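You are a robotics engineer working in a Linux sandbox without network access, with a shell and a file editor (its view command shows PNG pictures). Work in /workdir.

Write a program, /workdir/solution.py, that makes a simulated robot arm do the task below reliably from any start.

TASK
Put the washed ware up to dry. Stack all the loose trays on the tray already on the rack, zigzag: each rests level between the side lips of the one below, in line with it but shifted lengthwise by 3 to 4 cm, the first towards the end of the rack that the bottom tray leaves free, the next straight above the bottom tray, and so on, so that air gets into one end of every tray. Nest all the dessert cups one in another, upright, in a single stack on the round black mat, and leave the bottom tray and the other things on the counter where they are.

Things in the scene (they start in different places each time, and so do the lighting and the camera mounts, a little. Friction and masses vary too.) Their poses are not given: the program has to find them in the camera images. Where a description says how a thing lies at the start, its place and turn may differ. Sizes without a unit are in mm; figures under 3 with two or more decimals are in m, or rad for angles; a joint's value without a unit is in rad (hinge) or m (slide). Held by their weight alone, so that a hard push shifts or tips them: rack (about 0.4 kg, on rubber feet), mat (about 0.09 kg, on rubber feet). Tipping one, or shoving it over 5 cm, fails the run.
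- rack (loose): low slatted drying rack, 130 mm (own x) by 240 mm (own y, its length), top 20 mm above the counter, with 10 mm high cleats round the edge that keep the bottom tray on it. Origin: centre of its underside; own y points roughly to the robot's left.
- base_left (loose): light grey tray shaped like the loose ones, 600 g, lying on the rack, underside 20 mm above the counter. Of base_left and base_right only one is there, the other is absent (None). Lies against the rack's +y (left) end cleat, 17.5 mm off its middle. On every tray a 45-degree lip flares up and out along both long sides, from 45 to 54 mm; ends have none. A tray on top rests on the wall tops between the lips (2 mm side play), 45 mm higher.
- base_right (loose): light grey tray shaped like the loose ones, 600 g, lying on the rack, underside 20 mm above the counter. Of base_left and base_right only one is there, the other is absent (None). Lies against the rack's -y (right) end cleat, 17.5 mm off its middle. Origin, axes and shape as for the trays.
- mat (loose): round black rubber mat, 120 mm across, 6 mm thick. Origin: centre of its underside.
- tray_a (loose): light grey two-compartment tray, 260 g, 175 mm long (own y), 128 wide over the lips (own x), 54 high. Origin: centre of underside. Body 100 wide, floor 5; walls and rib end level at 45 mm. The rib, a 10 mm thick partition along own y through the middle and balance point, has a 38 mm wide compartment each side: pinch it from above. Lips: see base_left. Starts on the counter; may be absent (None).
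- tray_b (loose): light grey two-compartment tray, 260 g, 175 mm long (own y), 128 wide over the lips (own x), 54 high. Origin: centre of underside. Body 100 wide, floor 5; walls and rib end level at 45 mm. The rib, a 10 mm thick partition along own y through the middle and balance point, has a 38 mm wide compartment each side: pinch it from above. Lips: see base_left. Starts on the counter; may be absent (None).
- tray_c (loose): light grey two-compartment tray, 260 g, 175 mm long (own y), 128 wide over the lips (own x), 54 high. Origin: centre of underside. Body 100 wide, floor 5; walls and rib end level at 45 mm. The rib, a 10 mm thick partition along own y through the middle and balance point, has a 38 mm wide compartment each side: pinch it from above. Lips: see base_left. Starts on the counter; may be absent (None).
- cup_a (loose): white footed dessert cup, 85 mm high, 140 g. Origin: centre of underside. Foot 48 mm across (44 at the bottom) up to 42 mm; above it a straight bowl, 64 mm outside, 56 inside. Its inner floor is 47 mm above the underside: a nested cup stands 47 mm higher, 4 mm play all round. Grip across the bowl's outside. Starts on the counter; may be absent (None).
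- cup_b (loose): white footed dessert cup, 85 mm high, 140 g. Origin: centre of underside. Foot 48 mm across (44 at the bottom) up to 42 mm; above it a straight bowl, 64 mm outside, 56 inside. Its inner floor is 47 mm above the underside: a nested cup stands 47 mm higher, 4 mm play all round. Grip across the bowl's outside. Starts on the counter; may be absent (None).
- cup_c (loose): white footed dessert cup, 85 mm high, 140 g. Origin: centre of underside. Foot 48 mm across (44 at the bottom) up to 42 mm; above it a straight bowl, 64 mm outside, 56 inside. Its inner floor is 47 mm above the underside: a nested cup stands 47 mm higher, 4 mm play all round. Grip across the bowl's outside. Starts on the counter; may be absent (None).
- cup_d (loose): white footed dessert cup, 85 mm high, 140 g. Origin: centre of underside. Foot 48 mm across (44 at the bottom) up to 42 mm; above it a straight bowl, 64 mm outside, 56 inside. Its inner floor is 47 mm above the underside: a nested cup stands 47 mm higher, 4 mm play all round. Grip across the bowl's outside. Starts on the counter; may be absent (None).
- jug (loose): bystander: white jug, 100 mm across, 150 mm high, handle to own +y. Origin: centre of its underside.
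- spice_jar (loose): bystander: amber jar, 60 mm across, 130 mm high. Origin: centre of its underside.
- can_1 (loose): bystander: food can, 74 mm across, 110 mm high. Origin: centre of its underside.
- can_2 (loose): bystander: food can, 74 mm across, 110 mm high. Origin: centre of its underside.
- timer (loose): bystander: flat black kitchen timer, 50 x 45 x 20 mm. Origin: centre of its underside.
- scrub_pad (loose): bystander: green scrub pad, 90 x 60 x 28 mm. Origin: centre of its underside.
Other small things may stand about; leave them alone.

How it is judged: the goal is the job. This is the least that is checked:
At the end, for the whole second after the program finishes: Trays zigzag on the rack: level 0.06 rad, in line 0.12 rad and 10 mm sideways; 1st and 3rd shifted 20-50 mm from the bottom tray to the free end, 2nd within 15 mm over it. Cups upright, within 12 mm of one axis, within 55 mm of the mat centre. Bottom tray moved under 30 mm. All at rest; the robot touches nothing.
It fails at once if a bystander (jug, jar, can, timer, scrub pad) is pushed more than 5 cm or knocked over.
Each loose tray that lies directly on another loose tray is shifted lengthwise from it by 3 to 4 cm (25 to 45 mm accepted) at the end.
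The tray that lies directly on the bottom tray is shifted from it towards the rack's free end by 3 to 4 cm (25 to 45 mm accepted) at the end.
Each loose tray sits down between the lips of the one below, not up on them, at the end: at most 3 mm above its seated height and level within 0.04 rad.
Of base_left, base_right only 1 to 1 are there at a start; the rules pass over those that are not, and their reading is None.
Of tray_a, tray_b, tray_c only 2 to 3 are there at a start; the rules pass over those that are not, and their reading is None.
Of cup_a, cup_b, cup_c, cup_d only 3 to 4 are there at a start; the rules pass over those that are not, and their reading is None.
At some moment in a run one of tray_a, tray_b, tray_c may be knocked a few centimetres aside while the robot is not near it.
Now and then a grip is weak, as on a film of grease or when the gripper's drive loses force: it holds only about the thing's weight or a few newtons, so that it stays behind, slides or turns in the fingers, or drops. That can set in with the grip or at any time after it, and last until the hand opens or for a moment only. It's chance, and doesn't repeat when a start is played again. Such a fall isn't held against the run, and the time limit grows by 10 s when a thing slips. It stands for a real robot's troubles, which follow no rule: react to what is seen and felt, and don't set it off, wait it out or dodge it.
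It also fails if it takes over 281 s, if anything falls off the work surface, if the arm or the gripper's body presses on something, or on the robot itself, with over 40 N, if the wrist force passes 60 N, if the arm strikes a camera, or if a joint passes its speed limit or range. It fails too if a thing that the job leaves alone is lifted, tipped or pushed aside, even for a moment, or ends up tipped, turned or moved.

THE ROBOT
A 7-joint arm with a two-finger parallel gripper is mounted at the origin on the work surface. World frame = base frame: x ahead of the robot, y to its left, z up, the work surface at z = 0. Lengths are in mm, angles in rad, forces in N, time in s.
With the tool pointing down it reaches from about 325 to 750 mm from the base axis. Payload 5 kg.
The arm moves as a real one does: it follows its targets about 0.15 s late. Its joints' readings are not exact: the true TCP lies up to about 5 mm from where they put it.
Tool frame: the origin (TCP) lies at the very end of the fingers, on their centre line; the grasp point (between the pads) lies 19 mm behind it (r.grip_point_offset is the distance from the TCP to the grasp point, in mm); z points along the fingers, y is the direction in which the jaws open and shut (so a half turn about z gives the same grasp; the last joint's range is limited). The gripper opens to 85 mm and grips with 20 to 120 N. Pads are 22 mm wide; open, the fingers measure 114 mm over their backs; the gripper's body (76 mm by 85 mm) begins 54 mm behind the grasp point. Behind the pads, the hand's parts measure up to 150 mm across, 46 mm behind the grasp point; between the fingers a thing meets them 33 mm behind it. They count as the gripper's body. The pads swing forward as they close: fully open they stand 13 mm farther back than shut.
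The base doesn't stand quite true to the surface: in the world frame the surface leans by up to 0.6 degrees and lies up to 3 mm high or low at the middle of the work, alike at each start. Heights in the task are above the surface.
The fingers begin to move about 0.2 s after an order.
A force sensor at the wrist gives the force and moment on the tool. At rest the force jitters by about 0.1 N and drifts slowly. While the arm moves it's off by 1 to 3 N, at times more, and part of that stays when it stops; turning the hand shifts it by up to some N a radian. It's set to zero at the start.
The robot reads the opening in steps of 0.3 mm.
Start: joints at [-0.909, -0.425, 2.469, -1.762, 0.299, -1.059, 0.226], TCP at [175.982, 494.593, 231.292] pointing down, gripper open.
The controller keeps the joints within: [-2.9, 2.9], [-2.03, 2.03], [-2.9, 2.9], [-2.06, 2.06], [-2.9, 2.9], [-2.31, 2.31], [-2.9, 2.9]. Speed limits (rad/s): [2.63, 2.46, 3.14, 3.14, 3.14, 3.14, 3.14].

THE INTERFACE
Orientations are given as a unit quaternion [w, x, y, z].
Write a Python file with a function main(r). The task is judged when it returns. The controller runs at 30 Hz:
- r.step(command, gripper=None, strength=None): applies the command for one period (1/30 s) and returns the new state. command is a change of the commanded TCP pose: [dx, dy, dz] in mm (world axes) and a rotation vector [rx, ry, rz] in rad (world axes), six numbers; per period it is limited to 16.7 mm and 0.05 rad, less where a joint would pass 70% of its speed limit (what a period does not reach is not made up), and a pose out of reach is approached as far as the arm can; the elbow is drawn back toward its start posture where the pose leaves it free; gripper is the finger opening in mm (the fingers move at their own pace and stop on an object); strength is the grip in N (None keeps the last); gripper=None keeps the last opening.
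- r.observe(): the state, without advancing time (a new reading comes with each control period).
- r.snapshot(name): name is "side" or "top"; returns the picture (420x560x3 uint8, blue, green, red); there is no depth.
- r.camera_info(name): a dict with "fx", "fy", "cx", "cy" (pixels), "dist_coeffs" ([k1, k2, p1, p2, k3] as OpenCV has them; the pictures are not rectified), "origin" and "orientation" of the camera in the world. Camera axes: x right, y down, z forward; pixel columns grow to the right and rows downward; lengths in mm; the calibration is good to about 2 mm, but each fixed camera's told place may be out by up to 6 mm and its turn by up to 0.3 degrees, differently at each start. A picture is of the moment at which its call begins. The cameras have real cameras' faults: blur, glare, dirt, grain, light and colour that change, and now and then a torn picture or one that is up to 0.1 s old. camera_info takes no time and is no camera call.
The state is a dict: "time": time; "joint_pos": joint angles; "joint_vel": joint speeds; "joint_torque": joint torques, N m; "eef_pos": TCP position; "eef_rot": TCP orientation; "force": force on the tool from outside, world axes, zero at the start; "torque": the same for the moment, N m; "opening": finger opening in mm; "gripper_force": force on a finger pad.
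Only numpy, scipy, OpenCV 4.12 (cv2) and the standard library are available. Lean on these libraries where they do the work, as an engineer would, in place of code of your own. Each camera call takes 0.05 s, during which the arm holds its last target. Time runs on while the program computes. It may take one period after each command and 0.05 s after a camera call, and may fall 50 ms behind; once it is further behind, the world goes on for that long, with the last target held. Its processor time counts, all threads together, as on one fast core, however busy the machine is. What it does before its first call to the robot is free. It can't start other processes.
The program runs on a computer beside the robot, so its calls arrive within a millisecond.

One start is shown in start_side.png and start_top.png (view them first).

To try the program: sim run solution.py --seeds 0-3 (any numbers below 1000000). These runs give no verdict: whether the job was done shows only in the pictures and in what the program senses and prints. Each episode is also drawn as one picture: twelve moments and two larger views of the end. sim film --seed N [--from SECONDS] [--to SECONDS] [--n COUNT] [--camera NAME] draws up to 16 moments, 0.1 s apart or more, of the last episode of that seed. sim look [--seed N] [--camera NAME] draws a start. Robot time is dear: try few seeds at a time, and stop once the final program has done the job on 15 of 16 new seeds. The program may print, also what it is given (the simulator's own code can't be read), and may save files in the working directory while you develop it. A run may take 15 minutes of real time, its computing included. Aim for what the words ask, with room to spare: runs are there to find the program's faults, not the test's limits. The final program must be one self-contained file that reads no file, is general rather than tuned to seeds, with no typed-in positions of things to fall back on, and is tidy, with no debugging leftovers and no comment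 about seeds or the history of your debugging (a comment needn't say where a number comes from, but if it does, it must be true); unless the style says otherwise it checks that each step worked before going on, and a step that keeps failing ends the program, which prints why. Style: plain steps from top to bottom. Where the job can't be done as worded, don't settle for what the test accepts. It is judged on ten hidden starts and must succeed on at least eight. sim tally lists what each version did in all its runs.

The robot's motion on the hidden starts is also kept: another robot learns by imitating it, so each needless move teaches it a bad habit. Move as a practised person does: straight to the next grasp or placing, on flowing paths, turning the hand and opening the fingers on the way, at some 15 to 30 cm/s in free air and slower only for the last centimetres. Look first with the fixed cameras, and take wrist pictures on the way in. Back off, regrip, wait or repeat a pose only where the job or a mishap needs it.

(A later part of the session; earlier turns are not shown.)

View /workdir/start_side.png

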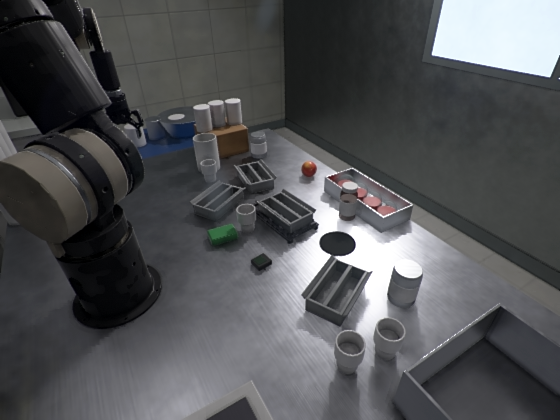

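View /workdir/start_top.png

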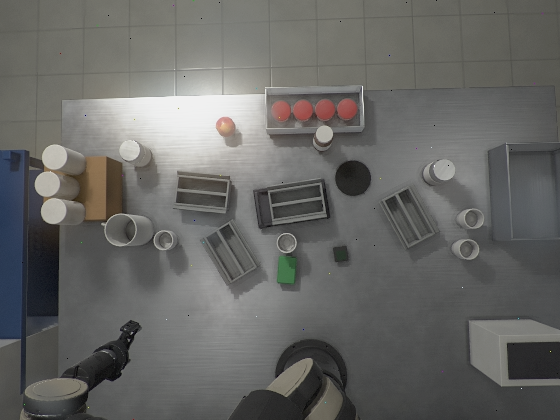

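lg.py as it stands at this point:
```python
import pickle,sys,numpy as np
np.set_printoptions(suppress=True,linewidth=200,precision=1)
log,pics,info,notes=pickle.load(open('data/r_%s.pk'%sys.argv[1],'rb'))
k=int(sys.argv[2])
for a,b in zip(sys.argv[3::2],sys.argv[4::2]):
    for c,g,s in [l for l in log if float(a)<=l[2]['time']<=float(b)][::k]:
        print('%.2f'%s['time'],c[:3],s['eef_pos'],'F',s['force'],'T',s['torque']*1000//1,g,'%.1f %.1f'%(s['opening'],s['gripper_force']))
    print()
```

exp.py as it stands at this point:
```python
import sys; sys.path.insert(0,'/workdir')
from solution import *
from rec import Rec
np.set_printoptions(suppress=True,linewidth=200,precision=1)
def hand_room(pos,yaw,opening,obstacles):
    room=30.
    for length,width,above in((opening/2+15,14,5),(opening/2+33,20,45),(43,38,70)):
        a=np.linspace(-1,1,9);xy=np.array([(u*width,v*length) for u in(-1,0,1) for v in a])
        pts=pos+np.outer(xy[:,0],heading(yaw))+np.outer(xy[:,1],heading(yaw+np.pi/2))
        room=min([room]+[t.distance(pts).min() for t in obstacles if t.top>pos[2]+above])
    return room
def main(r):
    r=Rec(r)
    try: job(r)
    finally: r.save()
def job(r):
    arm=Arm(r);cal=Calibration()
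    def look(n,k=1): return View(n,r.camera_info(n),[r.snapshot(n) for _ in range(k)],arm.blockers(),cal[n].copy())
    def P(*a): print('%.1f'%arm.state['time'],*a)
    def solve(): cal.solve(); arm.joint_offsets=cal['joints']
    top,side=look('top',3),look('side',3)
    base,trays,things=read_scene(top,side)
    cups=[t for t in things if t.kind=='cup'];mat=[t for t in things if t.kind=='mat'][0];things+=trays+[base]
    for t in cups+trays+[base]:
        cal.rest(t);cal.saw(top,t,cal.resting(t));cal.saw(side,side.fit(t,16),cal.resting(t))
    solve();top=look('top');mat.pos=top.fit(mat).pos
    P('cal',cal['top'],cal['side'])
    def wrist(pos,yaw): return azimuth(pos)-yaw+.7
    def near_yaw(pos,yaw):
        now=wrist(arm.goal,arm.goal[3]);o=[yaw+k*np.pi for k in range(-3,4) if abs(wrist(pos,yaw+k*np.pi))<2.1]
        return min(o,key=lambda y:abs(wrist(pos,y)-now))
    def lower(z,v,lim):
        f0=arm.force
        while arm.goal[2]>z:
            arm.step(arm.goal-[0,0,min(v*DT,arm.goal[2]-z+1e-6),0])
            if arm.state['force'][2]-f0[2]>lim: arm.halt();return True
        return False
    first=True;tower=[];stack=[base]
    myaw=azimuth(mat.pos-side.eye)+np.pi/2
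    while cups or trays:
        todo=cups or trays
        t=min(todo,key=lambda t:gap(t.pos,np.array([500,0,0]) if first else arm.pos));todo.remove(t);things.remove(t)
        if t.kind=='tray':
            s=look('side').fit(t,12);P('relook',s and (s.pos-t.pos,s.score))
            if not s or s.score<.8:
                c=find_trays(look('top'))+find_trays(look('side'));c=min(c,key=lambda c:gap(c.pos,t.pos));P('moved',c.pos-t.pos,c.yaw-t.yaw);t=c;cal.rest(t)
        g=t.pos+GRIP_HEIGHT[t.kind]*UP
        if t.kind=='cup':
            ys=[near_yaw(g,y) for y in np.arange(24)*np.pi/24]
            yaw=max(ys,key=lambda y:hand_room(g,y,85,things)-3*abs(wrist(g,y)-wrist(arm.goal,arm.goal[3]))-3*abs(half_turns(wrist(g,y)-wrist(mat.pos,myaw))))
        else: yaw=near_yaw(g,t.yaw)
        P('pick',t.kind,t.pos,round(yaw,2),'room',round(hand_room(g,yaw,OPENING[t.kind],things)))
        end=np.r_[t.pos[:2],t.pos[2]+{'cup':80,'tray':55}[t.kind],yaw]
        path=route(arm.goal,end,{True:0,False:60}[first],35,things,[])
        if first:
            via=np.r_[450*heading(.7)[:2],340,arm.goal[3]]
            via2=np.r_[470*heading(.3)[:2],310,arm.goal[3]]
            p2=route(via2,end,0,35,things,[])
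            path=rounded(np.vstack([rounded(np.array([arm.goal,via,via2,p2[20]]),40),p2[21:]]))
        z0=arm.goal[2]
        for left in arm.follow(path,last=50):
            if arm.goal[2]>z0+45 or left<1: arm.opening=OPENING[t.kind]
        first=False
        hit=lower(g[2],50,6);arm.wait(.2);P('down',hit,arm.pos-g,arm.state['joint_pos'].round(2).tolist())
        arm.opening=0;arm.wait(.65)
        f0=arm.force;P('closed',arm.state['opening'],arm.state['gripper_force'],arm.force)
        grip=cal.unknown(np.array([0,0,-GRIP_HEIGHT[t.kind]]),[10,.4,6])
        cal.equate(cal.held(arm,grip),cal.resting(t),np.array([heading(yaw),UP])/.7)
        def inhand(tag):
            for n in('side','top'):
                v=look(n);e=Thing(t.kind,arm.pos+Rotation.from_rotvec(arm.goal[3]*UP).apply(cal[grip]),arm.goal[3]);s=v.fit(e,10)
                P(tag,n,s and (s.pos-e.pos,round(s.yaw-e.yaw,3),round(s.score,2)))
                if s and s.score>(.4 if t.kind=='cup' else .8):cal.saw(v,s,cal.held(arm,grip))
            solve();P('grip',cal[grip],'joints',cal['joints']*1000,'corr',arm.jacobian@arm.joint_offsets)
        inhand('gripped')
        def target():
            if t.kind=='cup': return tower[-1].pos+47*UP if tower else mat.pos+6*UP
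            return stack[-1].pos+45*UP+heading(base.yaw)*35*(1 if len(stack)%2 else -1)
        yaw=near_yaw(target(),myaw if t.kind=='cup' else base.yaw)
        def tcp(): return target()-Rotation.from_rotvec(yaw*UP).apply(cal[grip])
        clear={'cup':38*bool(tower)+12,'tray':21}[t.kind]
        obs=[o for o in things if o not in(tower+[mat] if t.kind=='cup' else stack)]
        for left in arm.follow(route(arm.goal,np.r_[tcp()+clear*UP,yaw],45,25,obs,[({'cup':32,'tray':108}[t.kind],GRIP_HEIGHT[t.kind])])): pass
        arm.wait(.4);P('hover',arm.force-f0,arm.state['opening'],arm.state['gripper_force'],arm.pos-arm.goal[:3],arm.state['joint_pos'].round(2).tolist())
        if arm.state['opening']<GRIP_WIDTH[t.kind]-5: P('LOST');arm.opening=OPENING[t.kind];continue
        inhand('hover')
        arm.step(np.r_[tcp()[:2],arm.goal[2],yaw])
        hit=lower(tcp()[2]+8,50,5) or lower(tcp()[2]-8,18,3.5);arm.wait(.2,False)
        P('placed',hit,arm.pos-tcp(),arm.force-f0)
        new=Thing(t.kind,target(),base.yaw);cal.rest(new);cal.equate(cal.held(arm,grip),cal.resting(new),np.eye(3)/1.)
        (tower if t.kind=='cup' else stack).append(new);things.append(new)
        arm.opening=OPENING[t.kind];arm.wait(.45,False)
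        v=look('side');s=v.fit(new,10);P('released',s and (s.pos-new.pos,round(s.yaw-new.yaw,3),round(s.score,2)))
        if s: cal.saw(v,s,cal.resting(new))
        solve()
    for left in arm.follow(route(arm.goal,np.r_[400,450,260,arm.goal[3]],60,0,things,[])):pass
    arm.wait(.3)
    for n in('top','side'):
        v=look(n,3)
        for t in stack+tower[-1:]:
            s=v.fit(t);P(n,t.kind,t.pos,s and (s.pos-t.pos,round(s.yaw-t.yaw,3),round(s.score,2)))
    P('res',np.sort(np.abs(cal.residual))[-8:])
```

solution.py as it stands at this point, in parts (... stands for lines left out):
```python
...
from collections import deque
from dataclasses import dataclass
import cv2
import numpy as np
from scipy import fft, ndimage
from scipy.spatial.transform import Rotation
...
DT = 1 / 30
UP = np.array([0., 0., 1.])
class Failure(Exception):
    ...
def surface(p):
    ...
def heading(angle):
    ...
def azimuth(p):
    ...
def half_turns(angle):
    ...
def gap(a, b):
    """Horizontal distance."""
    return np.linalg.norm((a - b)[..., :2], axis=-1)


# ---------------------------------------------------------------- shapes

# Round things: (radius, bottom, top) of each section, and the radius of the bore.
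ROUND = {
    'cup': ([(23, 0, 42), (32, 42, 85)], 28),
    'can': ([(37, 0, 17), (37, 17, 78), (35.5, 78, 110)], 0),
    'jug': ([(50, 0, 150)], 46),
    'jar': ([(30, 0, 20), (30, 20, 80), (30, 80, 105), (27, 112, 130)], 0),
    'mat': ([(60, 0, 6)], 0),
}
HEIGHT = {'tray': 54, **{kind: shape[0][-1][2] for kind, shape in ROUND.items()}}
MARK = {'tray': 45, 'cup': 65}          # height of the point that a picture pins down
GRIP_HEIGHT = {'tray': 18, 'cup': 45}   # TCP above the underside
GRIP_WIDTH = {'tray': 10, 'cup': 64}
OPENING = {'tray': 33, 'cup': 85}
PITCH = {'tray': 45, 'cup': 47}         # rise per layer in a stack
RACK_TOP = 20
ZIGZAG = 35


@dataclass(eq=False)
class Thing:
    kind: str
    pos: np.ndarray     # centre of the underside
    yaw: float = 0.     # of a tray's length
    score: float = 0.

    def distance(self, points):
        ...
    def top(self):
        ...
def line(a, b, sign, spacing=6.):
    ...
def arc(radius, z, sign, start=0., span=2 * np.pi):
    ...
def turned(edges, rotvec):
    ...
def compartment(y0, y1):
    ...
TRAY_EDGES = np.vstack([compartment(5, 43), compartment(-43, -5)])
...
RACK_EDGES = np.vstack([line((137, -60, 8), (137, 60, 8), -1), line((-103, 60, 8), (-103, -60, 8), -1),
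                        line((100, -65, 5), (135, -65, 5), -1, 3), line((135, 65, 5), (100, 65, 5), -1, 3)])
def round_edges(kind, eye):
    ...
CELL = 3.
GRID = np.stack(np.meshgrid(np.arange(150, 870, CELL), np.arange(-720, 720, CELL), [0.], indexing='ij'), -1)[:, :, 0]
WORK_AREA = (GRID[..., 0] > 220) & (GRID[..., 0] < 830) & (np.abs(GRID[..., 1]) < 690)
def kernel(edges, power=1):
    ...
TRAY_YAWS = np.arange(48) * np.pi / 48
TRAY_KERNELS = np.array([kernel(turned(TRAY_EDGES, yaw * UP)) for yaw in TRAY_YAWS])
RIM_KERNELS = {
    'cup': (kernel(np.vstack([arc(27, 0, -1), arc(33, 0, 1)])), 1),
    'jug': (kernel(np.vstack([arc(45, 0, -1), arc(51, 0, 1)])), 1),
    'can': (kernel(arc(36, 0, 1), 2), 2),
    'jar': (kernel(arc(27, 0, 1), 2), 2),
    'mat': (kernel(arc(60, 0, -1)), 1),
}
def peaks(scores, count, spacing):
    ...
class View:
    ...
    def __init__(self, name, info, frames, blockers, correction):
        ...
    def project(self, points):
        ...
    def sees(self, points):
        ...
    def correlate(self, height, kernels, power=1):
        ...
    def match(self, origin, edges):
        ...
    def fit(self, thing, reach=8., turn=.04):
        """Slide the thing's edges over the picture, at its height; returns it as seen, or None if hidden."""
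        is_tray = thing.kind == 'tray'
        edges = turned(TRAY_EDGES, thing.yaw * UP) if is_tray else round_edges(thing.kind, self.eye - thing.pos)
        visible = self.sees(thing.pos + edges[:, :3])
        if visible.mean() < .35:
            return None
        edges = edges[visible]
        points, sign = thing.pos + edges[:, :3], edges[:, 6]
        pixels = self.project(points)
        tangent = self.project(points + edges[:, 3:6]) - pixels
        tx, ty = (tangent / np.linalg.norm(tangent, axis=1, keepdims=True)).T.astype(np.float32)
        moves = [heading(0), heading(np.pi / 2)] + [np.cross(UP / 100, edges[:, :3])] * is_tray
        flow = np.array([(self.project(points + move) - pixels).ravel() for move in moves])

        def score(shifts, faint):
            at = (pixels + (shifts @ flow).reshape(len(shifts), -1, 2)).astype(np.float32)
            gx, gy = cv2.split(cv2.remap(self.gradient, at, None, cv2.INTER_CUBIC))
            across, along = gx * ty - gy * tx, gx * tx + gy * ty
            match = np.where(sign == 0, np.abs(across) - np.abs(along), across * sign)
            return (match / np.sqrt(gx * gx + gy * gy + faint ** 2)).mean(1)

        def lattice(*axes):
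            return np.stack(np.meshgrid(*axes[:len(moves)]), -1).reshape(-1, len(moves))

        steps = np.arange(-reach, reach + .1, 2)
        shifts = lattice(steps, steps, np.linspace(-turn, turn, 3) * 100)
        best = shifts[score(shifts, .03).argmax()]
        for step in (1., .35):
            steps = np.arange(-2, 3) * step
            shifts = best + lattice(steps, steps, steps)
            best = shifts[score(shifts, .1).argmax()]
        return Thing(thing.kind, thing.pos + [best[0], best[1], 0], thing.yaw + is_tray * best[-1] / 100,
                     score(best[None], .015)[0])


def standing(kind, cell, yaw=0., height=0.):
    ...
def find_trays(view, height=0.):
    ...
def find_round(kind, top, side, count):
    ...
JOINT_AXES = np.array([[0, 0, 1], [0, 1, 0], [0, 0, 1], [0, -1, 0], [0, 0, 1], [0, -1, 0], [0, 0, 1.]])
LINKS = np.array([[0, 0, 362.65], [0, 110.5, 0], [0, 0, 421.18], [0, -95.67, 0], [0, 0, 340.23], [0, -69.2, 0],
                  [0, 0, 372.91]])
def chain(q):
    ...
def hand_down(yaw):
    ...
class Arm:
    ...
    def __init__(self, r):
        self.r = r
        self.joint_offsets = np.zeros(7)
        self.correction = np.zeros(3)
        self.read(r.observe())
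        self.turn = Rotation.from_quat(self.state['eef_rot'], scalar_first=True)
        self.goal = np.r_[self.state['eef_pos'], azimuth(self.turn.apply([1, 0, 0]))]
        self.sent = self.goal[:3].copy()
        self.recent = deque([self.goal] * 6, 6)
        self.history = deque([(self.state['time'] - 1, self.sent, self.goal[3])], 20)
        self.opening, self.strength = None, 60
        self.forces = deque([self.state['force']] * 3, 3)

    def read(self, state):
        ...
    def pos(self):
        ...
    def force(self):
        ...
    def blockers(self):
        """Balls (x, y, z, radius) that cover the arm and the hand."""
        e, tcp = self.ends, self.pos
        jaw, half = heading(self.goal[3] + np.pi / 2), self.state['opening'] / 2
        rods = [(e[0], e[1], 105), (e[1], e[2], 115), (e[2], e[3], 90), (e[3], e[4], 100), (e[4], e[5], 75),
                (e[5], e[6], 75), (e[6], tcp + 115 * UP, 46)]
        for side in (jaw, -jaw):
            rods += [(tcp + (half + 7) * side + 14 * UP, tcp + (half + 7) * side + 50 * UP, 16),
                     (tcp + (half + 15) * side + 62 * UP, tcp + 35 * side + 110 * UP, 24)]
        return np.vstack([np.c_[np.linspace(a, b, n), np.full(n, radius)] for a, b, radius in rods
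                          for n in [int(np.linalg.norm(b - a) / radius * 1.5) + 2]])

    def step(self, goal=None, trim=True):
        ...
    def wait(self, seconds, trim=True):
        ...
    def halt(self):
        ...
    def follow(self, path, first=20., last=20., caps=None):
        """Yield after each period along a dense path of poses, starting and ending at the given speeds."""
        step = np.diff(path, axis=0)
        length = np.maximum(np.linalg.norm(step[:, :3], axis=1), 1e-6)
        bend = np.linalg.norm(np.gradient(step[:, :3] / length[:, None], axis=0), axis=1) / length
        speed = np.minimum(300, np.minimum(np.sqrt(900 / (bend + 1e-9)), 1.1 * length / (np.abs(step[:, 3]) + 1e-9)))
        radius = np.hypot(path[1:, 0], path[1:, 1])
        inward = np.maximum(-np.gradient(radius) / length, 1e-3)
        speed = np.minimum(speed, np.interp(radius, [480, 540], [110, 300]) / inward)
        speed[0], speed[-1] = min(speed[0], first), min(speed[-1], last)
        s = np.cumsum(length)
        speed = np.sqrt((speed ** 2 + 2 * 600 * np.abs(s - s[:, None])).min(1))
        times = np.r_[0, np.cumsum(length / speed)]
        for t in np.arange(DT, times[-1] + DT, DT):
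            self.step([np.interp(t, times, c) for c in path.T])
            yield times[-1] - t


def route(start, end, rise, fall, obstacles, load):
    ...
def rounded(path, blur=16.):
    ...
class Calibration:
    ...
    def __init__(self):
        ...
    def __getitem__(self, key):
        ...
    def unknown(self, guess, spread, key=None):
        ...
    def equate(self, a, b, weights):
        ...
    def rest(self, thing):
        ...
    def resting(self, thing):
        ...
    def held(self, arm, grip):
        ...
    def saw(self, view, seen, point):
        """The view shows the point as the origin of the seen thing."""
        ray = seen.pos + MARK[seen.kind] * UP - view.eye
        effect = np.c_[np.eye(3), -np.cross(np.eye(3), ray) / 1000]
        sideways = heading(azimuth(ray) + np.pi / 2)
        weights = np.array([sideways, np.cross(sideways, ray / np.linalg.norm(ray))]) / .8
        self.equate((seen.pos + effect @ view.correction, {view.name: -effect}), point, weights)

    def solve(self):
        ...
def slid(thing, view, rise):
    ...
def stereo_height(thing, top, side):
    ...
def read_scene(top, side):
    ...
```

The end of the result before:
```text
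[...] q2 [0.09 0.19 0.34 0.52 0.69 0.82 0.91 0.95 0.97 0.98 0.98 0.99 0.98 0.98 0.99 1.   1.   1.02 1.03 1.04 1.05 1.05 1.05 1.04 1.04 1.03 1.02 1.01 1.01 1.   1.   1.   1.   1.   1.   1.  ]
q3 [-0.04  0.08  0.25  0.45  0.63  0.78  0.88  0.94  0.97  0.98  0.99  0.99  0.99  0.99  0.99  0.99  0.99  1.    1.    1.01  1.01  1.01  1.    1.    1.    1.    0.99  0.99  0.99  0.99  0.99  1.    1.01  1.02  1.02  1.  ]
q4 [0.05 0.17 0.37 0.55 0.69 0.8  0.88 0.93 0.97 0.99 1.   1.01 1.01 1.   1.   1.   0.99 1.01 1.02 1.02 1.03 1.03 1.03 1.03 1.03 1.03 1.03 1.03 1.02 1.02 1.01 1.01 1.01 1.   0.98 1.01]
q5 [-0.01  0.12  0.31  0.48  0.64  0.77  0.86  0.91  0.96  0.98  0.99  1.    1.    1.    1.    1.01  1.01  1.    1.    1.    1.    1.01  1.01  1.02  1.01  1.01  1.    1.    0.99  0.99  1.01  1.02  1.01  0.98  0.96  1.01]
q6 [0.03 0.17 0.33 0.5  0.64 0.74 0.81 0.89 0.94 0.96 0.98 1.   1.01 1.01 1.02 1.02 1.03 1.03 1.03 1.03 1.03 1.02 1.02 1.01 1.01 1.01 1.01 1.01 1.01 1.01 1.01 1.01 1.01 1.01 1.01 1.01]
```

```bash
cd /workdir; cat > crops.py <<'E'
import pickle,sys,numpy as np,cv2
from solution import *
class Fake:
    def __init__(s,st):s.st=st
    def observe(s):return s.st
out=[]
for tag in sys.argv[1:]:
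  log,pics,info,notes=pickle.load(open('data/r_%s.pk'%tag,'rb'))
  for n,st,im in pics[7:]:
    if n!='side':continue
    arm=Arm(Fake(st));v=View(n,info[n],[im],arm.blockers(),np.zeros(6))
    u=v.project(st['eef_pos']).round();c=cv2.resize(cv2.getRectSubPix(im,(70,90),tuple(u)),None,fx=4,fy=4,interpolation=cv2.INTER_CUBIC)
    if st['opening']>50:
        t=v.fit(Thing('cup',st['eef_pos']-45*UP),14);E=round_edges('cup',v.eye-t.pos)
    else:
        t=v.fit(Thing('tray',st['eef_pos']-18*UP,arm.goal[3]),14);E=turned(TRAY_EDGES,t.yaw*UP)
    P=E[:,:3]+t.pos
    for p,ok in zip(v.project(P),v.sees(P)): cv2.circle(c,((p-u+[34.5,44.5])*4+1.5).round().astype(int),1,(0,0,255) if ok else (255,0,0),-1)
    cv2.putText(c,'%.1f %.2f'%(st['time'],t.score),(2,14),0,.5,(0,255,255));out.append(c)
out+=[out[0]*0]*(-len(out)%6)
cv2.imwrite('pics/a.png',np.vstack([np.hstack(out[i:i+6]) for i in range(0,len(out),6)]))
E
python3 crops.py 136656 134839
```

View /workdir/pics/a.png

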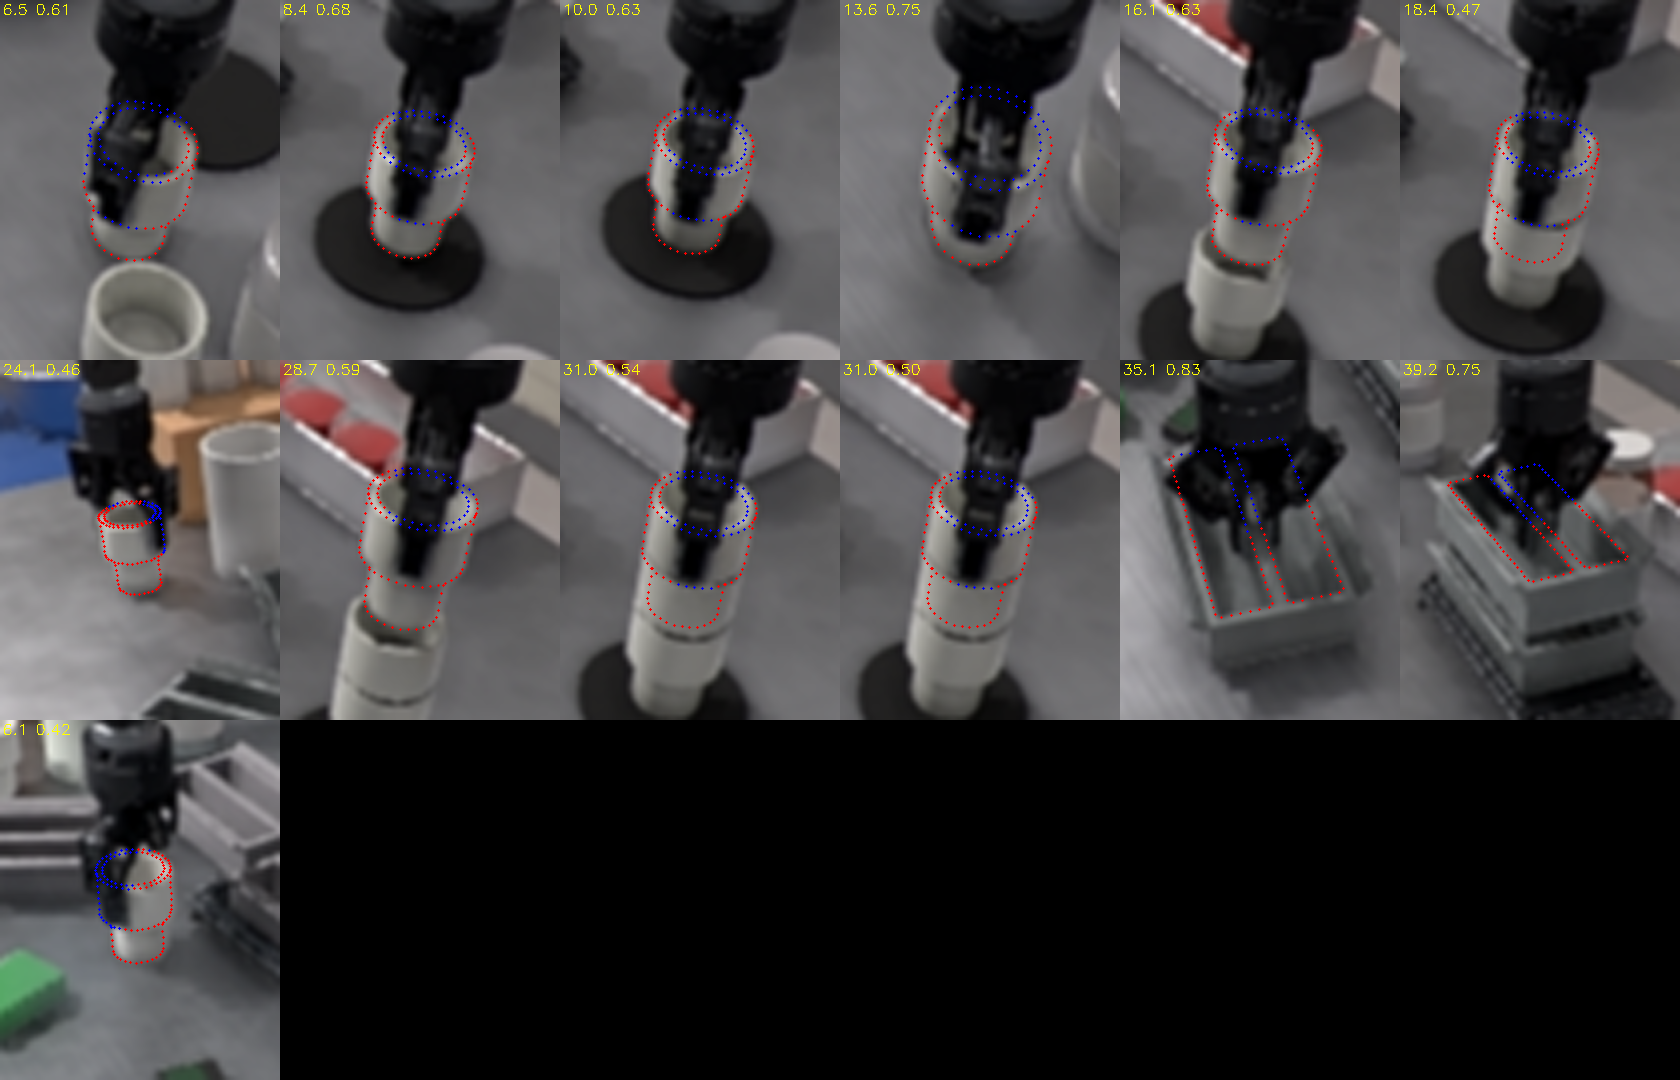

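```bash
cd /workdir; python3 - <<'E'
s=open('solution.py').read()
s=s.replace("self.opening, self.strength = None, 60","self.opening, self.strength = None, 20")
s=s.replace("(tcp + (half + 15) * side + 62 * UP, tcp + 35 * side + 110 * UP, 24)]","(tcp + (half + 12) * side + 58 * UP, tcp + 48 * side + 90 * UP, 24)]")
s=s.replace("speed = np.sqrt((speed ** 2 + 2 * 600 * np.abs(s - s[:, None])).min(1))","speed = np.minimum(speed, last + (s[-1] - s) / .35)\n        speed = np.sqrt((speed ** 2 + 2 * 550 * np.abs(s - s[:, None])).min(1))")
s=s.replace("    score: float = 0.\n","    score: float = 0.\n    sunk: float = 0.    # how much of it is hidden in the cup below\n")
s=s.replace("        visible = self.sees(","        edges = edges[edges[:, 2] >= thing.sunk]\n        visible = self.sees(")
s=s.replace("                     score(best[None], .015)[0])","                     score(best[None], .015)[0], thing.sunk)")
s=s.replace("weights = np.array([sideways, np.cross(sideways, ray / np.linalg.norm(ray))]) / .8","weights = np.array([sideways / .7, np.cross(sideways, ray / np.linalg.norm(ray)) / 1.1])")
open('solution.py','w').write(s)
s=open('exp.py').read()
s=s.replace("""    first=True;""","""    def touch(z):
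        f0=arm.force;v=0
        while arm.goal[2]>z-6:
            v=min(v+300*DT,np.clip((arm.goal[2]-z-1)/.35,6,60))
            arm.step(arm.goal-[0,0,v*DT,0])
            if arm.state['force'][2]-f0[2]>3.5: arm.halt();return True
    first=True;""")
s=s.replace("hit=lower(tcp()[2]+8,50,5) or lower(tcp()[2]-8,18,3.5);arm.wait(.2,False)","hit=touch(tcp()[2])")
s=s.replace("new=Thing(t.kind,target(),base.yaw)","new=Thing(t.kind,target(),base.yaw,sunk=40*bool(tower))")
s=s.replace("else .8):cal","else .65):cal").replace("for n in('side','top'):\n                v=look(n);e","for n in('side',):\n                v=look(n);e")
s=s.replace("        arm.opening=0;arm.wait(.65)\n","        f0=arm.force;arm.opening=0;arm.wait(.5)\n").replace("f0=arm.force;P('closed',","P('closed',")
s=s.replace("        inhand('gripped')","        inhand('gripped');P('shift',(t.pos-arm.pos)@heading(yaw+np.pi/2)//.1/10)")
s=s.replace("round(s.score,2)","'%.2f'%s.score").replace("round(s.yaw-e.yaw,3)","'%.3f'%(s.yaw-e.yaw)").replace("round(s.yaw-new.yaw,3)","'%.3f'%(s.yaw-new.yaw)").replace("round(s.yaw-t.yaw,3)","'%.3f'%(s.yaw-t.yaw)")
s=s.replace("def P(*a): print('%.1f'%arm.state['time'],*a)","def P(*a): print('%.1f'%arm.state['time'],*[str(x).replace('array','').replace('np.float64','')[:(5 if isinstance(x,float) else 99)] for x in a])")
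open('exp.py','w').write(s)
E
sim run exp.py --seeds 1-4 > out.txt; cat out.txt | grep -v " grip \| down "
```

```text
seed 1: ran (60.52 s, 0.3 s of it while the program computed)
  peaks (forces smoothed over 0.04 s; joint_speed as a share of its limit): {'wrist_N': 34.95, 'joint_speed': 0.49}
  printed:
    0.0 cal [-0.4  2.7 -1.6  3.   0.4 -0.8] [ 0.5 -3.3 -0.8 -1.7 -0.3 -0.3]
    0.0 pick cup [453.1 129.4   0.9] -0.92 room 30
    6.1 closed 64.68 19.92 [-3.3  2.1  9.4]
    6.1 gripped side (([-5.4,  2.3,  0. ]), '0.000', '0.45')
    6.1 shift 4.6
    9.1 hover [-0.1 -0.2 -1.4] 64.68 22.54 [ 1.  -0.6  0.1] [-0.83, 0.65, 0.77, -1.87, -0.58, -0.86, 0.86]
    9.1 hover side (([3.6, 0.7, 0. ]), '0.000', '0.68')
    10.2 placed True [ 0.3 -0.3  1.7] [-0.5  0.5  4.4]
    10.7 released (([2.3, 4.7, 0. ]), '0.000', '0.69')
    10.7 pick cup [ 452.  -323.2    1.5] -1.05 room 30
    13.8 closed 64.38 22.45 [-0.8  0.8 -1.4]
    13.8 gripped side (([-4.4, -1.4,  0. ]), '0.000', '0.55')
    13.8 shift 1.9
    16.0 hover [-0.4 -0.3 -1.5] 64.38 22.50 [0.3 0.2 0.4] [-1.13, 0.54, 1.22, -1.91, -0.57, -1.11, 0.93]
    16.0 hover side (([4.4, 1.3, 0. ]), '0.000', '0.59')
    18.3 placed True [-0.   0.1 -1. ] [-0.3 -0.4  0.8]
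    18.8 released (([0. , 1.7, 0. ]), '0.000', '0.60')
    18.8 pick cup [ 552.3 -439.1    2.2] -1.7 room 29
    22.4 closed 64.68 22.59 [-0.7  0.9 -1.3]
    22.4 gripped side (([-2. ,  0.4,  0. ]), '0.000', '0.41')
    22.4 shift 1.0
    25.3 hover [ 0.2 -0.5 -1.1] 64.68 22.59 [ 0.2 -0.1  0.3] [-1.33, 0.57, 1.56, -1.9, -0.59, -1.29, 1.03]
    25.3 hover side (([6. , 2.7, 0. ]), '0.000', '0.52')
    27.4 placed True [ 0.  -0.   0.5] [-0.2 -0.8  2. ]
    27.9 released (([0., 1., 0.]), '0.000', '0.61')
    27.9 pick cup [434.4 469.5  -0.1] 0.26 room 27
    33.1 closed 63.79 22.53 [-0.7  0.1 -1.1]
    33.1 gripped side (([ 4. , -0.4,  0. ]), '0.000', '0.56')
    33.1 shift 3.7
    37.6 hover [-0.3  0.7 -1. ] 62.03 29.70 [ 0.6 -0.4  0.3] [-1.31, 0.44, 1.48, -1.8, -0.46, -1.33, 0.91]
    37.6 hover side (([-1.6, -3.7,  0. ]), '0.000', '0.56')
    39.5 placed True [ 0.1 -0.   1.1] [-0.6  0.5  1.7]
    40.0 released (([-0.4,  1. ,  0. ]), '0.000', '0.65')
    40.0 relook (([-1. ,  0.6,  0. ]), (0.9392095534686972))
    40.0 pick tray [625.6 265.    1.5] 1.67 room 30
    44.3 closed 0.0 0.0 [0.1 0.3 0.1]
    44.3 gripped side (([-10.7,  -7. ,   0. ]), '-0.013', '0.40')
    44.3 shift 1.2
    47.0 hover [ -0.8   2.9 -18.9] 0.0 0.0 [ 0.1 -0.8 -0.2] [-0.65, 0.74, 1.33, -1.76, -0.76, -1.27, -0.83]
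    47.0 LOST
    47.0 relook (([0.4, 0. , 0. ]), (0.9775026343011699))
    47.0 pick tray [418.4 288.1   0.4] 2.66 room 30
    50.6 closed 9.701 20.89 [ 0.1  0.9 -0.6]
    50.6 gripped side (([ 0.4, -2. ,  0. ]), '-0.003', '0.95')
    50.6 shift 0.6
    53.7 hover [-0.2 -0.5 -1.9] 9.701 20.76 [ 0.2  0.1 -0.5] [-0.54, 0.73, 1.14, -1.74, -0.72, -1.16, -0.89]
    53.7 hover side (([0.4, 2.3, 0. ]), '-0.010', '0.79')
    55.3 placed True [-0.  -0.   0.5] [-0.7 -0.5  1.3]
    55.7 released (([0.6, 2. , 0. ]), '-0.006', '0.91')
    58.9 top tray [598.   29.1  21.8] (([4. , 0.4, 0. ]), '-0.024', '0.84')
    58.9 top tray [593.3  64.3  67.2] (([0. , 0.3, 0. ]), '0.000', '0.98')
    58.9 top cup [ 503.9 -201.8  150. ] (([-0.4,  0.7,  0. ]), '0.000', '0.70')
    58.9 side tray [598.   29.1  21.8] (([-6. ,  6.7,  0. ]), '-0.003', '0.49')
    58.9 side tray [593.3  64.3  67.2] (([-0.4,  1. ,  0. ]), '0.004', '0.95')
    58.9 side cup [ 503.9 -201.8  150. ] (([-1.6, -4. ,  0. ]), '0.000', '0.53')
    58.9 res [1.5 1.5 1.7 1.7 1.8 2.9 3.4 4.7]
    saved data/r_134839.pk
seed 2: ran (74.28 s, 0.29 s of it while the program computed)
  peaks (forces smoothed over 0.04 s; joint_speed as a share of its limit): {'wrist_N': 29.74, 'joint_speed': 0.71}
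  printed:
    0.0 cal [-0.8 -0.7  0.4 -0.1  0.6  0.6] [ 0.9  0.7  0.9  1.1 -1.1 -1. ]
    0.0 pick cup [463.7  -8.6   0.9] -0.79 room 30
    6.0 closed 63.50 20.56 [-1.7  0.6  6.7]
    6.0 gripped side (([3. , 2.3, 0. ]), '0.000', '0.70')
    6.0 shift -5.0
    8.8 hover [ 0.3 -0.2 -1.6] 63.50 22.39 [ 0.3  0.2 -0.2] [-0.13, 0.89, 1.03, -1.52, -0.8, -1.19, 1.52]
    8.8 hover side (([1.6, 4.7, 0. ]), '0.000', '0.57')
    10.0 placed True [ 0.1 -0.   1.2] [ 0.1 -0.3  0.5]
    10.4 released (([-0.6, -2.7,  0. ]), '0.000', '0.59')
    10.4 pick cup [382.1 445.7   0.6] 0.0 room 30
    14.1 closed 62.32 21.75 [ 0.4 -1.1  7.6]
    14.1 gripped side (([ 0.4, -1. ,  0. ]), '0.000', '0.65')
    14.1 shift 0.7
    16.8 hover [ 0.  -0.1 -1.2] 62.32 22.24 [ 0.7 -0.6  0.3] [-0.25, 0.83, 1.27, -1.5, -0.79, -1.4, 1.55]
    16.8 hover side (([-0.7, -1.7,  0. ]), '0.000', '0.56')
    18.8 placed True [0.1 0.1 1. ] [-0.3  0.5  2.5]
    19.3 released (([-3. , -9.7,  0. ]), '0.000', '0.54')
    19.3 pick cup [ 379.8 -364.1    1.5] -1.7 room 30
    24.1 closed 62.32 23.69 [-0.3  1.1  5. ]
    24.1 gripped side (([-1.6,  0. ,  0. ]), '0.000', '0.55')
    24.1 shift 0.4
    28.1 hover [ 0.1 -0.1 -1.6] 62.03 24.90 [ 0.5  0.4 -0.1] [-0.29, 0.8, 1.38, -1.45, -0.79, -1.52, 1.54]
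    28.1 hover side (([4.6, 3.3, 0. ]), '0.000', '0.57')
    28.7 placed True [-0.   0.1 38.4] [ 0.7 -0.6  1.1]
    29.2 released (([3. , 4.3, 0. ]), '0.000', '0.62')
    29.2 pick cup [ 582.7 -422.4    2.7] -1.57 room 30
    34.2 closed 64.68 22.63 [-0.2 -0.  -1.3]
    34.2 gripped side (([-0.4,  5.4,  0. ]), '0.000', '0.51')
    34.2 shift 1.0
    38.4 hover [ 0.1 -0.2 -1.4] 64.38 27.37 [ 0.   0.6 -0.5] [-0.3, 0.78, 1.45, -1.36, -0.77, -1.63, 1.52]
    38.4 hover side (([  1.7, -11.7,   0. ]), '0.000', '0.59')
    40.2 placed True [ 0.4 -0.1  1.9] [ 0.2 -0.3  2.6]
    40.7 released (([-0.4,  2.3,  0. ]), '0.000', '0.61')
    40.7 relook (([-1., -1.,  0.]), (0.9714406239759712))
    40.7 pick tray [364.5 245.9  -0. ] 1.7 room 30
    45.2 closed 9.701 21.20 [ 0.2 -0.2  2.1]
    45.2 gripped side (([-1.4, -3. ,  0. ]), '-0.006', '0.83')
    45.2 shift 0.5
    48.9 hover [ 0.2 -0.1 -2.5] 9.701 20.40 [1.1 0.2 0.2] [-0.53, 0.84, 1.13, -1.53, -0.78, -1.28, -0.74]
    48.9 hover side (([3.4, 1.3, 0. ]), '0.003', '0.79')
    50.4 placed True [0.2 0.2 0.9] [-0.1  0.4 -0.1]
    50.9 released (([0.3, 7.3, 0. ]), '0.027', '0.82')
    50.9 relook (([-0.4, -0.3,  0. ]), (0.9795480827755582))
    50.9 pick tray [ 678.1 -191.4    2.3] -0.12 room 30
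    54.8 closed 9.701 22.28 [-0.3 -0.3 -2.6]
    54.8 gripped side (([-1.4,  2.3,  0. ]), '0.013', '0.98')
    54.8 shift -1.6
    57.7 hover [ 0.2  0.6 -2.7] 9.701 23.77 [-0.4  0.6 -0.7] [-0.71, 0.85, 1.4, -1.57, -0.84, -1.44, -0.71]
    57.7 hover side (([-2. , -4.7,  0. ]), '0.024', '0.90')
    58.8 placed True [ 0.1 -0.1  3.2] [-0.1  0.9  0.2]
    59.3 released (([0.6, 0.3, 0. ]), '0.020', '0.90')
    59.3 relook (([ 0. , -0.3,  0. ]), (0.9863408223126445))
    59.3 pick tray [ 396.3 -237.7    1.3] -0.09 room 30
    63.3 closed 9.701 22.45 [-0.5  0.6  2.6]
    63.3 gripped side (([-1.,  0.,  0.]), '0.007', '0.98')
    63.3 shift 0.1
    66.4 hover [ 0.3  0.2 -1.9] 9.701 21.46 [0.6 0.2 0.2] [-0.6, 0.76, 1.32, -1.45, -0.74, -1.48, -0.74]
    66.4 hover side (([ 0.4, -1.6,  0. ]), '-0.004', '0.86')
    68.9 placed None [ 0.1  0.5 -4.7] [ 0.4  0.4 -1.8]
    69.3 released (([ 2., -8.,  0.]), '0.006', '0.31')
    72.7 top tray [642.9  -1.5  22.5] (([-2.4, -1.4,  0. ]), '0.034', '0.42')
    72.7 top tray [646.3  37.   68.2] (([7. , 4.6, 0. ]), '0.034', '0.97')
    72.7 top tray [641.8   1.5 114.3] (([1.4, 7. , 0. ]), '0.044', '0.62')
    72.7 top tray [650.1  34.  157. ] (([4.4, 8.4, 0. ]), '0.030', '0.59')
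    72.7 top cup [603.1 248.4 150.6] (([-10.7,   1. ,   0. ]), '0.000', '0.12')
    72.7 side tray [642.9  -1.5  22.5] (([3.4, 0.3, 0. ]), '-0.040', '0.38')
    72.7 side tray [646.3  37.   68.2] (([-9.4, 10.7,  0. ]), '0.013', '0.54')
    72.7 side tray [641.8   1.5 114.3] (([-0.4, 10.7,  0. ]), '0.020', '0.70')
    72.7 side tray [650.1  34.  157. ] (([-2.4, -6.4,  0. ]), '0.050', '0.26')
    72.7 side cup [603.1 248.4 150.6] (([-2.7, 10.7,  0. ]), '0.000', '0.12')
    72.7 res [ 2.1  2.4  2.4  3.5  3.7  4.2  6.5 36. ]
    saved data/r_134970.pk
seed 3: ran (54.09 s, 0.36 s of it while the program computed)
  peaks (forces smoothed over 0.04 s; joint_speed as a share of its limit): {'wrist_N': 28.37, 'joint_speed': 0.49}
  printed:
    0.0 cal [-0.8 -2.   2.8 -2.7  0.9  0.7] [ 1.   2.4 -1.7 -1.9 -1.  -0.6]
    0.0 pick cup [456.6 -71.    1.2] -1.05 room 30
    6.3 closed 63.21 20.52 [-1.1  1.   5.9]
    6.3 gripped side (([-1.6, -1.3,  0. ]), '0.000', '0.57')
    6.3 shift -0.1
    9.3 hover [-0.2  0.  -1.6] 62.91 22.11 [0.6 0.7 0.8] [0.5, 0.51, 0.39, -2.05, -0.32, -0.63, 1.36]
    9.3 hover side (([ 2. , -1.6,  0. ]), '0.000', '0.45')
    10.7 placed True [ 0.   0.1 -0.4] [-0.7 -0.1  2.5]
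    11.2 released (([ 1.4, -0.6,  0. ]), '0.000', '0.53')
    11.2 pick cup [364.6 396.5  -0.4] 0.65 room 30
    14.4 closed 63.79 22.39 [-0.   0.  -1.4]
    14.4 gripped side (([-3. , -7.3,  0. ]), '0.000', '0.21')
    14.4 shift -0.5
    16.7 hover [-0.3 -0.  -1. ] 63.79 22.44 [0.2 0.  0.3] [0.35, 0.33, 0.58, -2.02, -0.24, -0.86, 1.32]
    16.7 hover side (([2. , 0.3, 0. ]), '0.000', '0.57')
    18.8 placed True [ 0. -0.  0.] [0.1 0.2 1.5]
    19.3 released (([-3. , -7.6,  0. ]), '0.000', '0.63')
    19.3 pick cup [ 463.6 -488.2    2.5] -1.18 room 30
    24.6 closed 64.09 23.37 [ 0.1 -0.5  7. ]
    24.6 gripped side (([4. , 2.4, 0. ]), '0.000', '0.53')
    24.6 shift -3.7
    29.1 hover [-0.1 -0.3 -1.2] 64.09 22.45 [0.2 0.3 0.1] [0.03, 0.2, 0.97, -2.06, -0.2, -0.98, 1.36]
    29.1 hover side (([ 1. , -1.7,  0. ]), '0.000', '0.56')
    31.1 placed True [0.  0.  0.6] [-0.  -0.2  0.7]
    31.6 released (([ 0., -3.,  0.]), '0.000', '0.61')
    31.6 relook (([0.4, 0.7, 0. ]), (0.8712970659278003))
    31.6 pick tray [587.9 352.1   1.8] 1.04 room 30
    35.4 closed 9.701 21.92 [-0.  -0.2 -2.3]
    35.4 gripped side (([ 5. , 12.7,  0. ]), '0.067', '0.46')
    35.4 shift 0.2
    38.0 hover [-0.5 -0.1 -2.6] 9.701 21.91 [0.3 0.  0.2] [-0.56, 0.8, 1.3, -1.76, -0.82, -1.25, -0.64]
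    38.0 hover side (([-2.,  2.,  0.]), '-0.016', '0.95')
    39.5 placed True [0.  0.1 0.7] [-0.9  0.3  0.7]
    40.0 released (([0., 1., 0.]), '-0.014', '0.96')
    40.0 relook (([1.6, 1. , 0. ]), (0.9700376160803652))
    40.0 pick tray [ 577.1 -174.4    2.2] 0.56 room 30
    43.7 closed 9.701 20.68 [ 0.3 -0.  -0.6]
    43.7 gripped side (([-3.3,  1. ,  0. ]), '-0.013', '0.73')
    43.7 shift -1.6
    46.3 hover [-0.3  0.  -2.4] 9.701 20.46 [ 0.2 -0.1  0.2] [-0.68, 0.76, 1.42, -1.74, -0.78, -1.35, -0.7]
    46.3 hover side (([ 1. , -0.4,  0. ]), '-0.004', '0.93')
    48.8 placed None [-0.2  0.2 -4.9] [-0.4  0.2 -2.2]
    49.2 released (([2.6, 3.7, 0. ]), '-0.026', '0.26')
    52.4 top tray [597.8  63.2  21.9] (([1.4, 0.4, 0. ]), '0.000', '0.97')
    52.4 top tray [596.7  98.6  67.1] (([-1.6,  5. ,  0. ]), '-0.010', '0.73')
    52.4 top tray [598.   64.  111.6] (([-6.4, -0.3,  0. ]), '0.003', '0.98')
    52.4 top cup [348.7 279.8  99.5] (([-0.4,  1.4,  0. ]), '0.000', '0.87')
    52.4 side tray [597.8  63.2  21.9] (([-9.6, -1.3,  0. ]), '0.013', '0.53')
    52.4 side tray [596.7  98.6  67.1] (([ -4. , -10.7,   0. ]), '0.043', '0.72')
    52.4 side tray [598.   64.  111.6] (([ 2.4, 10. ,  0. ]), '-0.024', '0.30')
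    52.4 side cup [348.7 279.8  99.5] (([0.4, 3. , 0. ]), '0.000', '0.70')
    52.4 res [1.1 1.2 1.5 1.9 2.1 2.3 2.5 3.5]
    saved data/r_138273.pk
seed 4: ran (65.47 s, 0.3 s of it while the program computed)
  peaks (forces smoothed over 0.04 s; joint_speed as a share of its limit): {'wrist_N': 23.54, 'joint_speed': 0.43}
  printed:
    0.0 cal [-0.4  2.4 -1.3  1.7  0.3 -3.4] [ 0.5 -2.8 -0.2  0.4  0.5  1.9]
    0.0 pick cup [ 543.3 -360.4    2.1] -1.18 room 30
    6.5 closed 64.68 22.57 [ 0.7  0.7 -1.3]
    6.5 gripped side (([-0.6,  2.6,  0. ]), '0.000', '0.48')
    6.5 shift 0.2
    10.2 hover [-0.4  0.3 -1.3] 64.68 22.58 [ 0.   0.6 -0.8] [-0.3, 1.0, 1.23, -1.46, -0.95, -1.35, 1.53]
    10.2 hover side (([ 0. , -1.7,  0. ]), '0.000', '0.59')
    11.8 placed True [ 0.3 -0.1 -0.1] [-0.9  0.2  1.8]
    12.2 released (([ 0.4, -0.3,  0. ]), '0.000', '0.60')
    12.2 pick cup [451.6 494.8   0.6] 0.0 room 30
    16.3 closed 62.32 22.36 [ 0.   0.5 -1.4]
    16.3 gripped side (([ 1.4, -4. ,  0. ]), '0.000', '0.66')
    16.3 shift 2.8
    19.6 hover [ 0.5  0.2 -1.3] 62.32 22.32 [ 0.7 -0.1  0.2] [-0.29, 0.87, 1.25, -1.38, -0.82, -1.45, 1.47]
    19.6 hover side (([-0.4, -2.7,  0. ]), '0.000', '0.50')
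    21.8 placed True [ 0.   0.1 -0.4] [-0.2  0.2  3.7]
    22.3 released (([ -7.4, -12.3,   0. ]), '0.000', '0.55')
    22.3 pick cup [ 355.8 -450.8    1.6] -1.7 room 30
    27.2 closed 64.68 22.48 [ 1.   1.  -1.1]
    27.2 gripped side (([-1.3,  2.7,  0. ]), '0.000', '0.55')
    27.2 shift 1.6
    31.4 hover [-0.8 -0.1 -1.4] 64.68 22.52 [ 0.4  0.4 -0.6] [-0.33, 0.86, 1.38, -1.33, -0.84, -1.58, 1.47]
    31.4 hover side (([ 2.4, -2.3,  0. ]), '0.000', '0.37')
    33.5 placed True [-0.  -0.   0.5] [-0.8 -0.2  1.9]
    33.9 released (([ -6.7, -12.7,   0. ]), '0.000', '0.36')
    33.9 relook (([-3.6, -1.7,  0. ]), (0.9037250212374768))
    33.9 pick tray [488.1 252.3   1.4] 0.69 room 30
    37.8 closed 9.701 22.70 [ 1.  -0.1  2.5]
    37.8 gripped side (([-3.7,  0.3,  0. ]), '-0.027', '0.85')
    37.8 shift -2.2
    41.1 hover [ 0.4 -0.5 -1.8] 9.701 21.64 [-0.3 -0.5 -1.1] [-0.89, 0.71, 1.44, -2.04, -0.79, -1.14, -0.54]
    41.1 hover side (([-2.6,  0.3,  0. ]), '-0.027', '0.85')
    42.5 placed True [-0. -0.  1.] [ 0.2 -0.2  0.3]
    43.0 released (([-1.,  4.,  0.]), '0.000', '0.95')
    43.0 relook (([ 0. , -0.7,  0. ]), (0.9845370634093944))
    43.0 pick tray [ 418.  -211.6    1.2] -0.31 room 30
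    47.1 closed 9.701 20.78 [ 0.5  0.7 -0.4]
    47.1 gripped side (([-0.4, -0.7,  0. ]), '0.010', '0.96')
    47.1 shift 0.3
    50.1 hover [-0.5 -1.  -2.5] 9.701 20.47 [ 0.4  0.8 -0. ] [-0.78, 0.5, 1.14, -1.91, -0.52, -1.07, -0.86]
    50.1 hover side (([-1. ,  1.4,  0. ]), '-0.024', '0.89')
    50.6 placed True [ 0.  -1.  14.3] [-0.4 -1.   0.1]
    51.1 released (([-8.3, -6.3,  0. ]), '-0.067', '0.40')
    51.1 relook (([-1., -1.,  0.]), (0.979566925928301))
    51.1 pick tray [ 672.5 -215.4    2. ] 0.76 room 30
    54.9 closed 9.701 19.50 [ 0.1  0.4 -1.9]
    54.9 gripped side (([-1.4,  0. ,  0. ]), '-0.010', '0.96')
    54.9 shift -0.1
    57.6 hover [ 0.1 -0.3 -2.7] 9.701 20.12 [0.1 0.3 0.3] [-0.95, 0.51, 1.51, -1.92, -0.54, -1.24, -0.69]
    57.6 hover side (([3. , 1.6, 0. ]), '-0.016', '0.89')
    60.0 placed None [-0.   0.  -4.9] [ 0.1 -0.3 -2.5]
    60.5 released (([ -0.6, -12.4,   0. ]), '-0.067', '0.33')
    63.9 top tray [531.9 -41.6  21.8] (([ 3., -3.,  0.]), '-0.067', '0.43')
    63.9 top tray [535.3  -4.4  67.2] (([ 5. , -6.7,  0. ]), '-0.067', '0.40')
    63.9 top tray [527.1 -39.6 111.8] (([6.3, 7. , 0. ]), '-0.067', '0.39')
    63.9 top tray [534.2  -8.9 153.8] (([ 9., -7.,  0.]), '0.040', '0.35')
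    63.9 top cup [648.2 191.8 100.6] (([-0.6,  3.3,  0. ]), '0.000', '0.72')
    63.9 side tray [531.9 -41.6  21.8] (([ 0., -3.,  0.]), '-0.016', '0.43')
    63.9 side tray [535.3  -4.4  67.2] (([ -3. , -10.7,   0. ]), '-0.067', '0.09')
    63.9 side tray [527.1 -39.6 111.8] (([6. , 5.6, 0. ]), '-0.067', '0.32')
    63.9 side tray [534.2  -8.9 153.8] (([ 1. , 10.7,  0. ]), '0.016', '0.16')
    63.9 side cup [648.2 191.8 100.6] (([-0.4,  2. ,  0. ]), '0.000', '0.50')
    63.9 res [ 2.6  2.6  3.   3.2  3.4  4.   4.1 14.3]
    saved data/r_137231.pk
seed 1 drawn, picture: /workdir/pics/film_27_1.png
seed 2 drawn, picture: /workdir/pics/film_27_2.png
seed 3 drawn, picture: /workdir/pics/film_27_3.png
seed 4 drawn, picture: /workdir/pics/film_27_4.png
4 run
```

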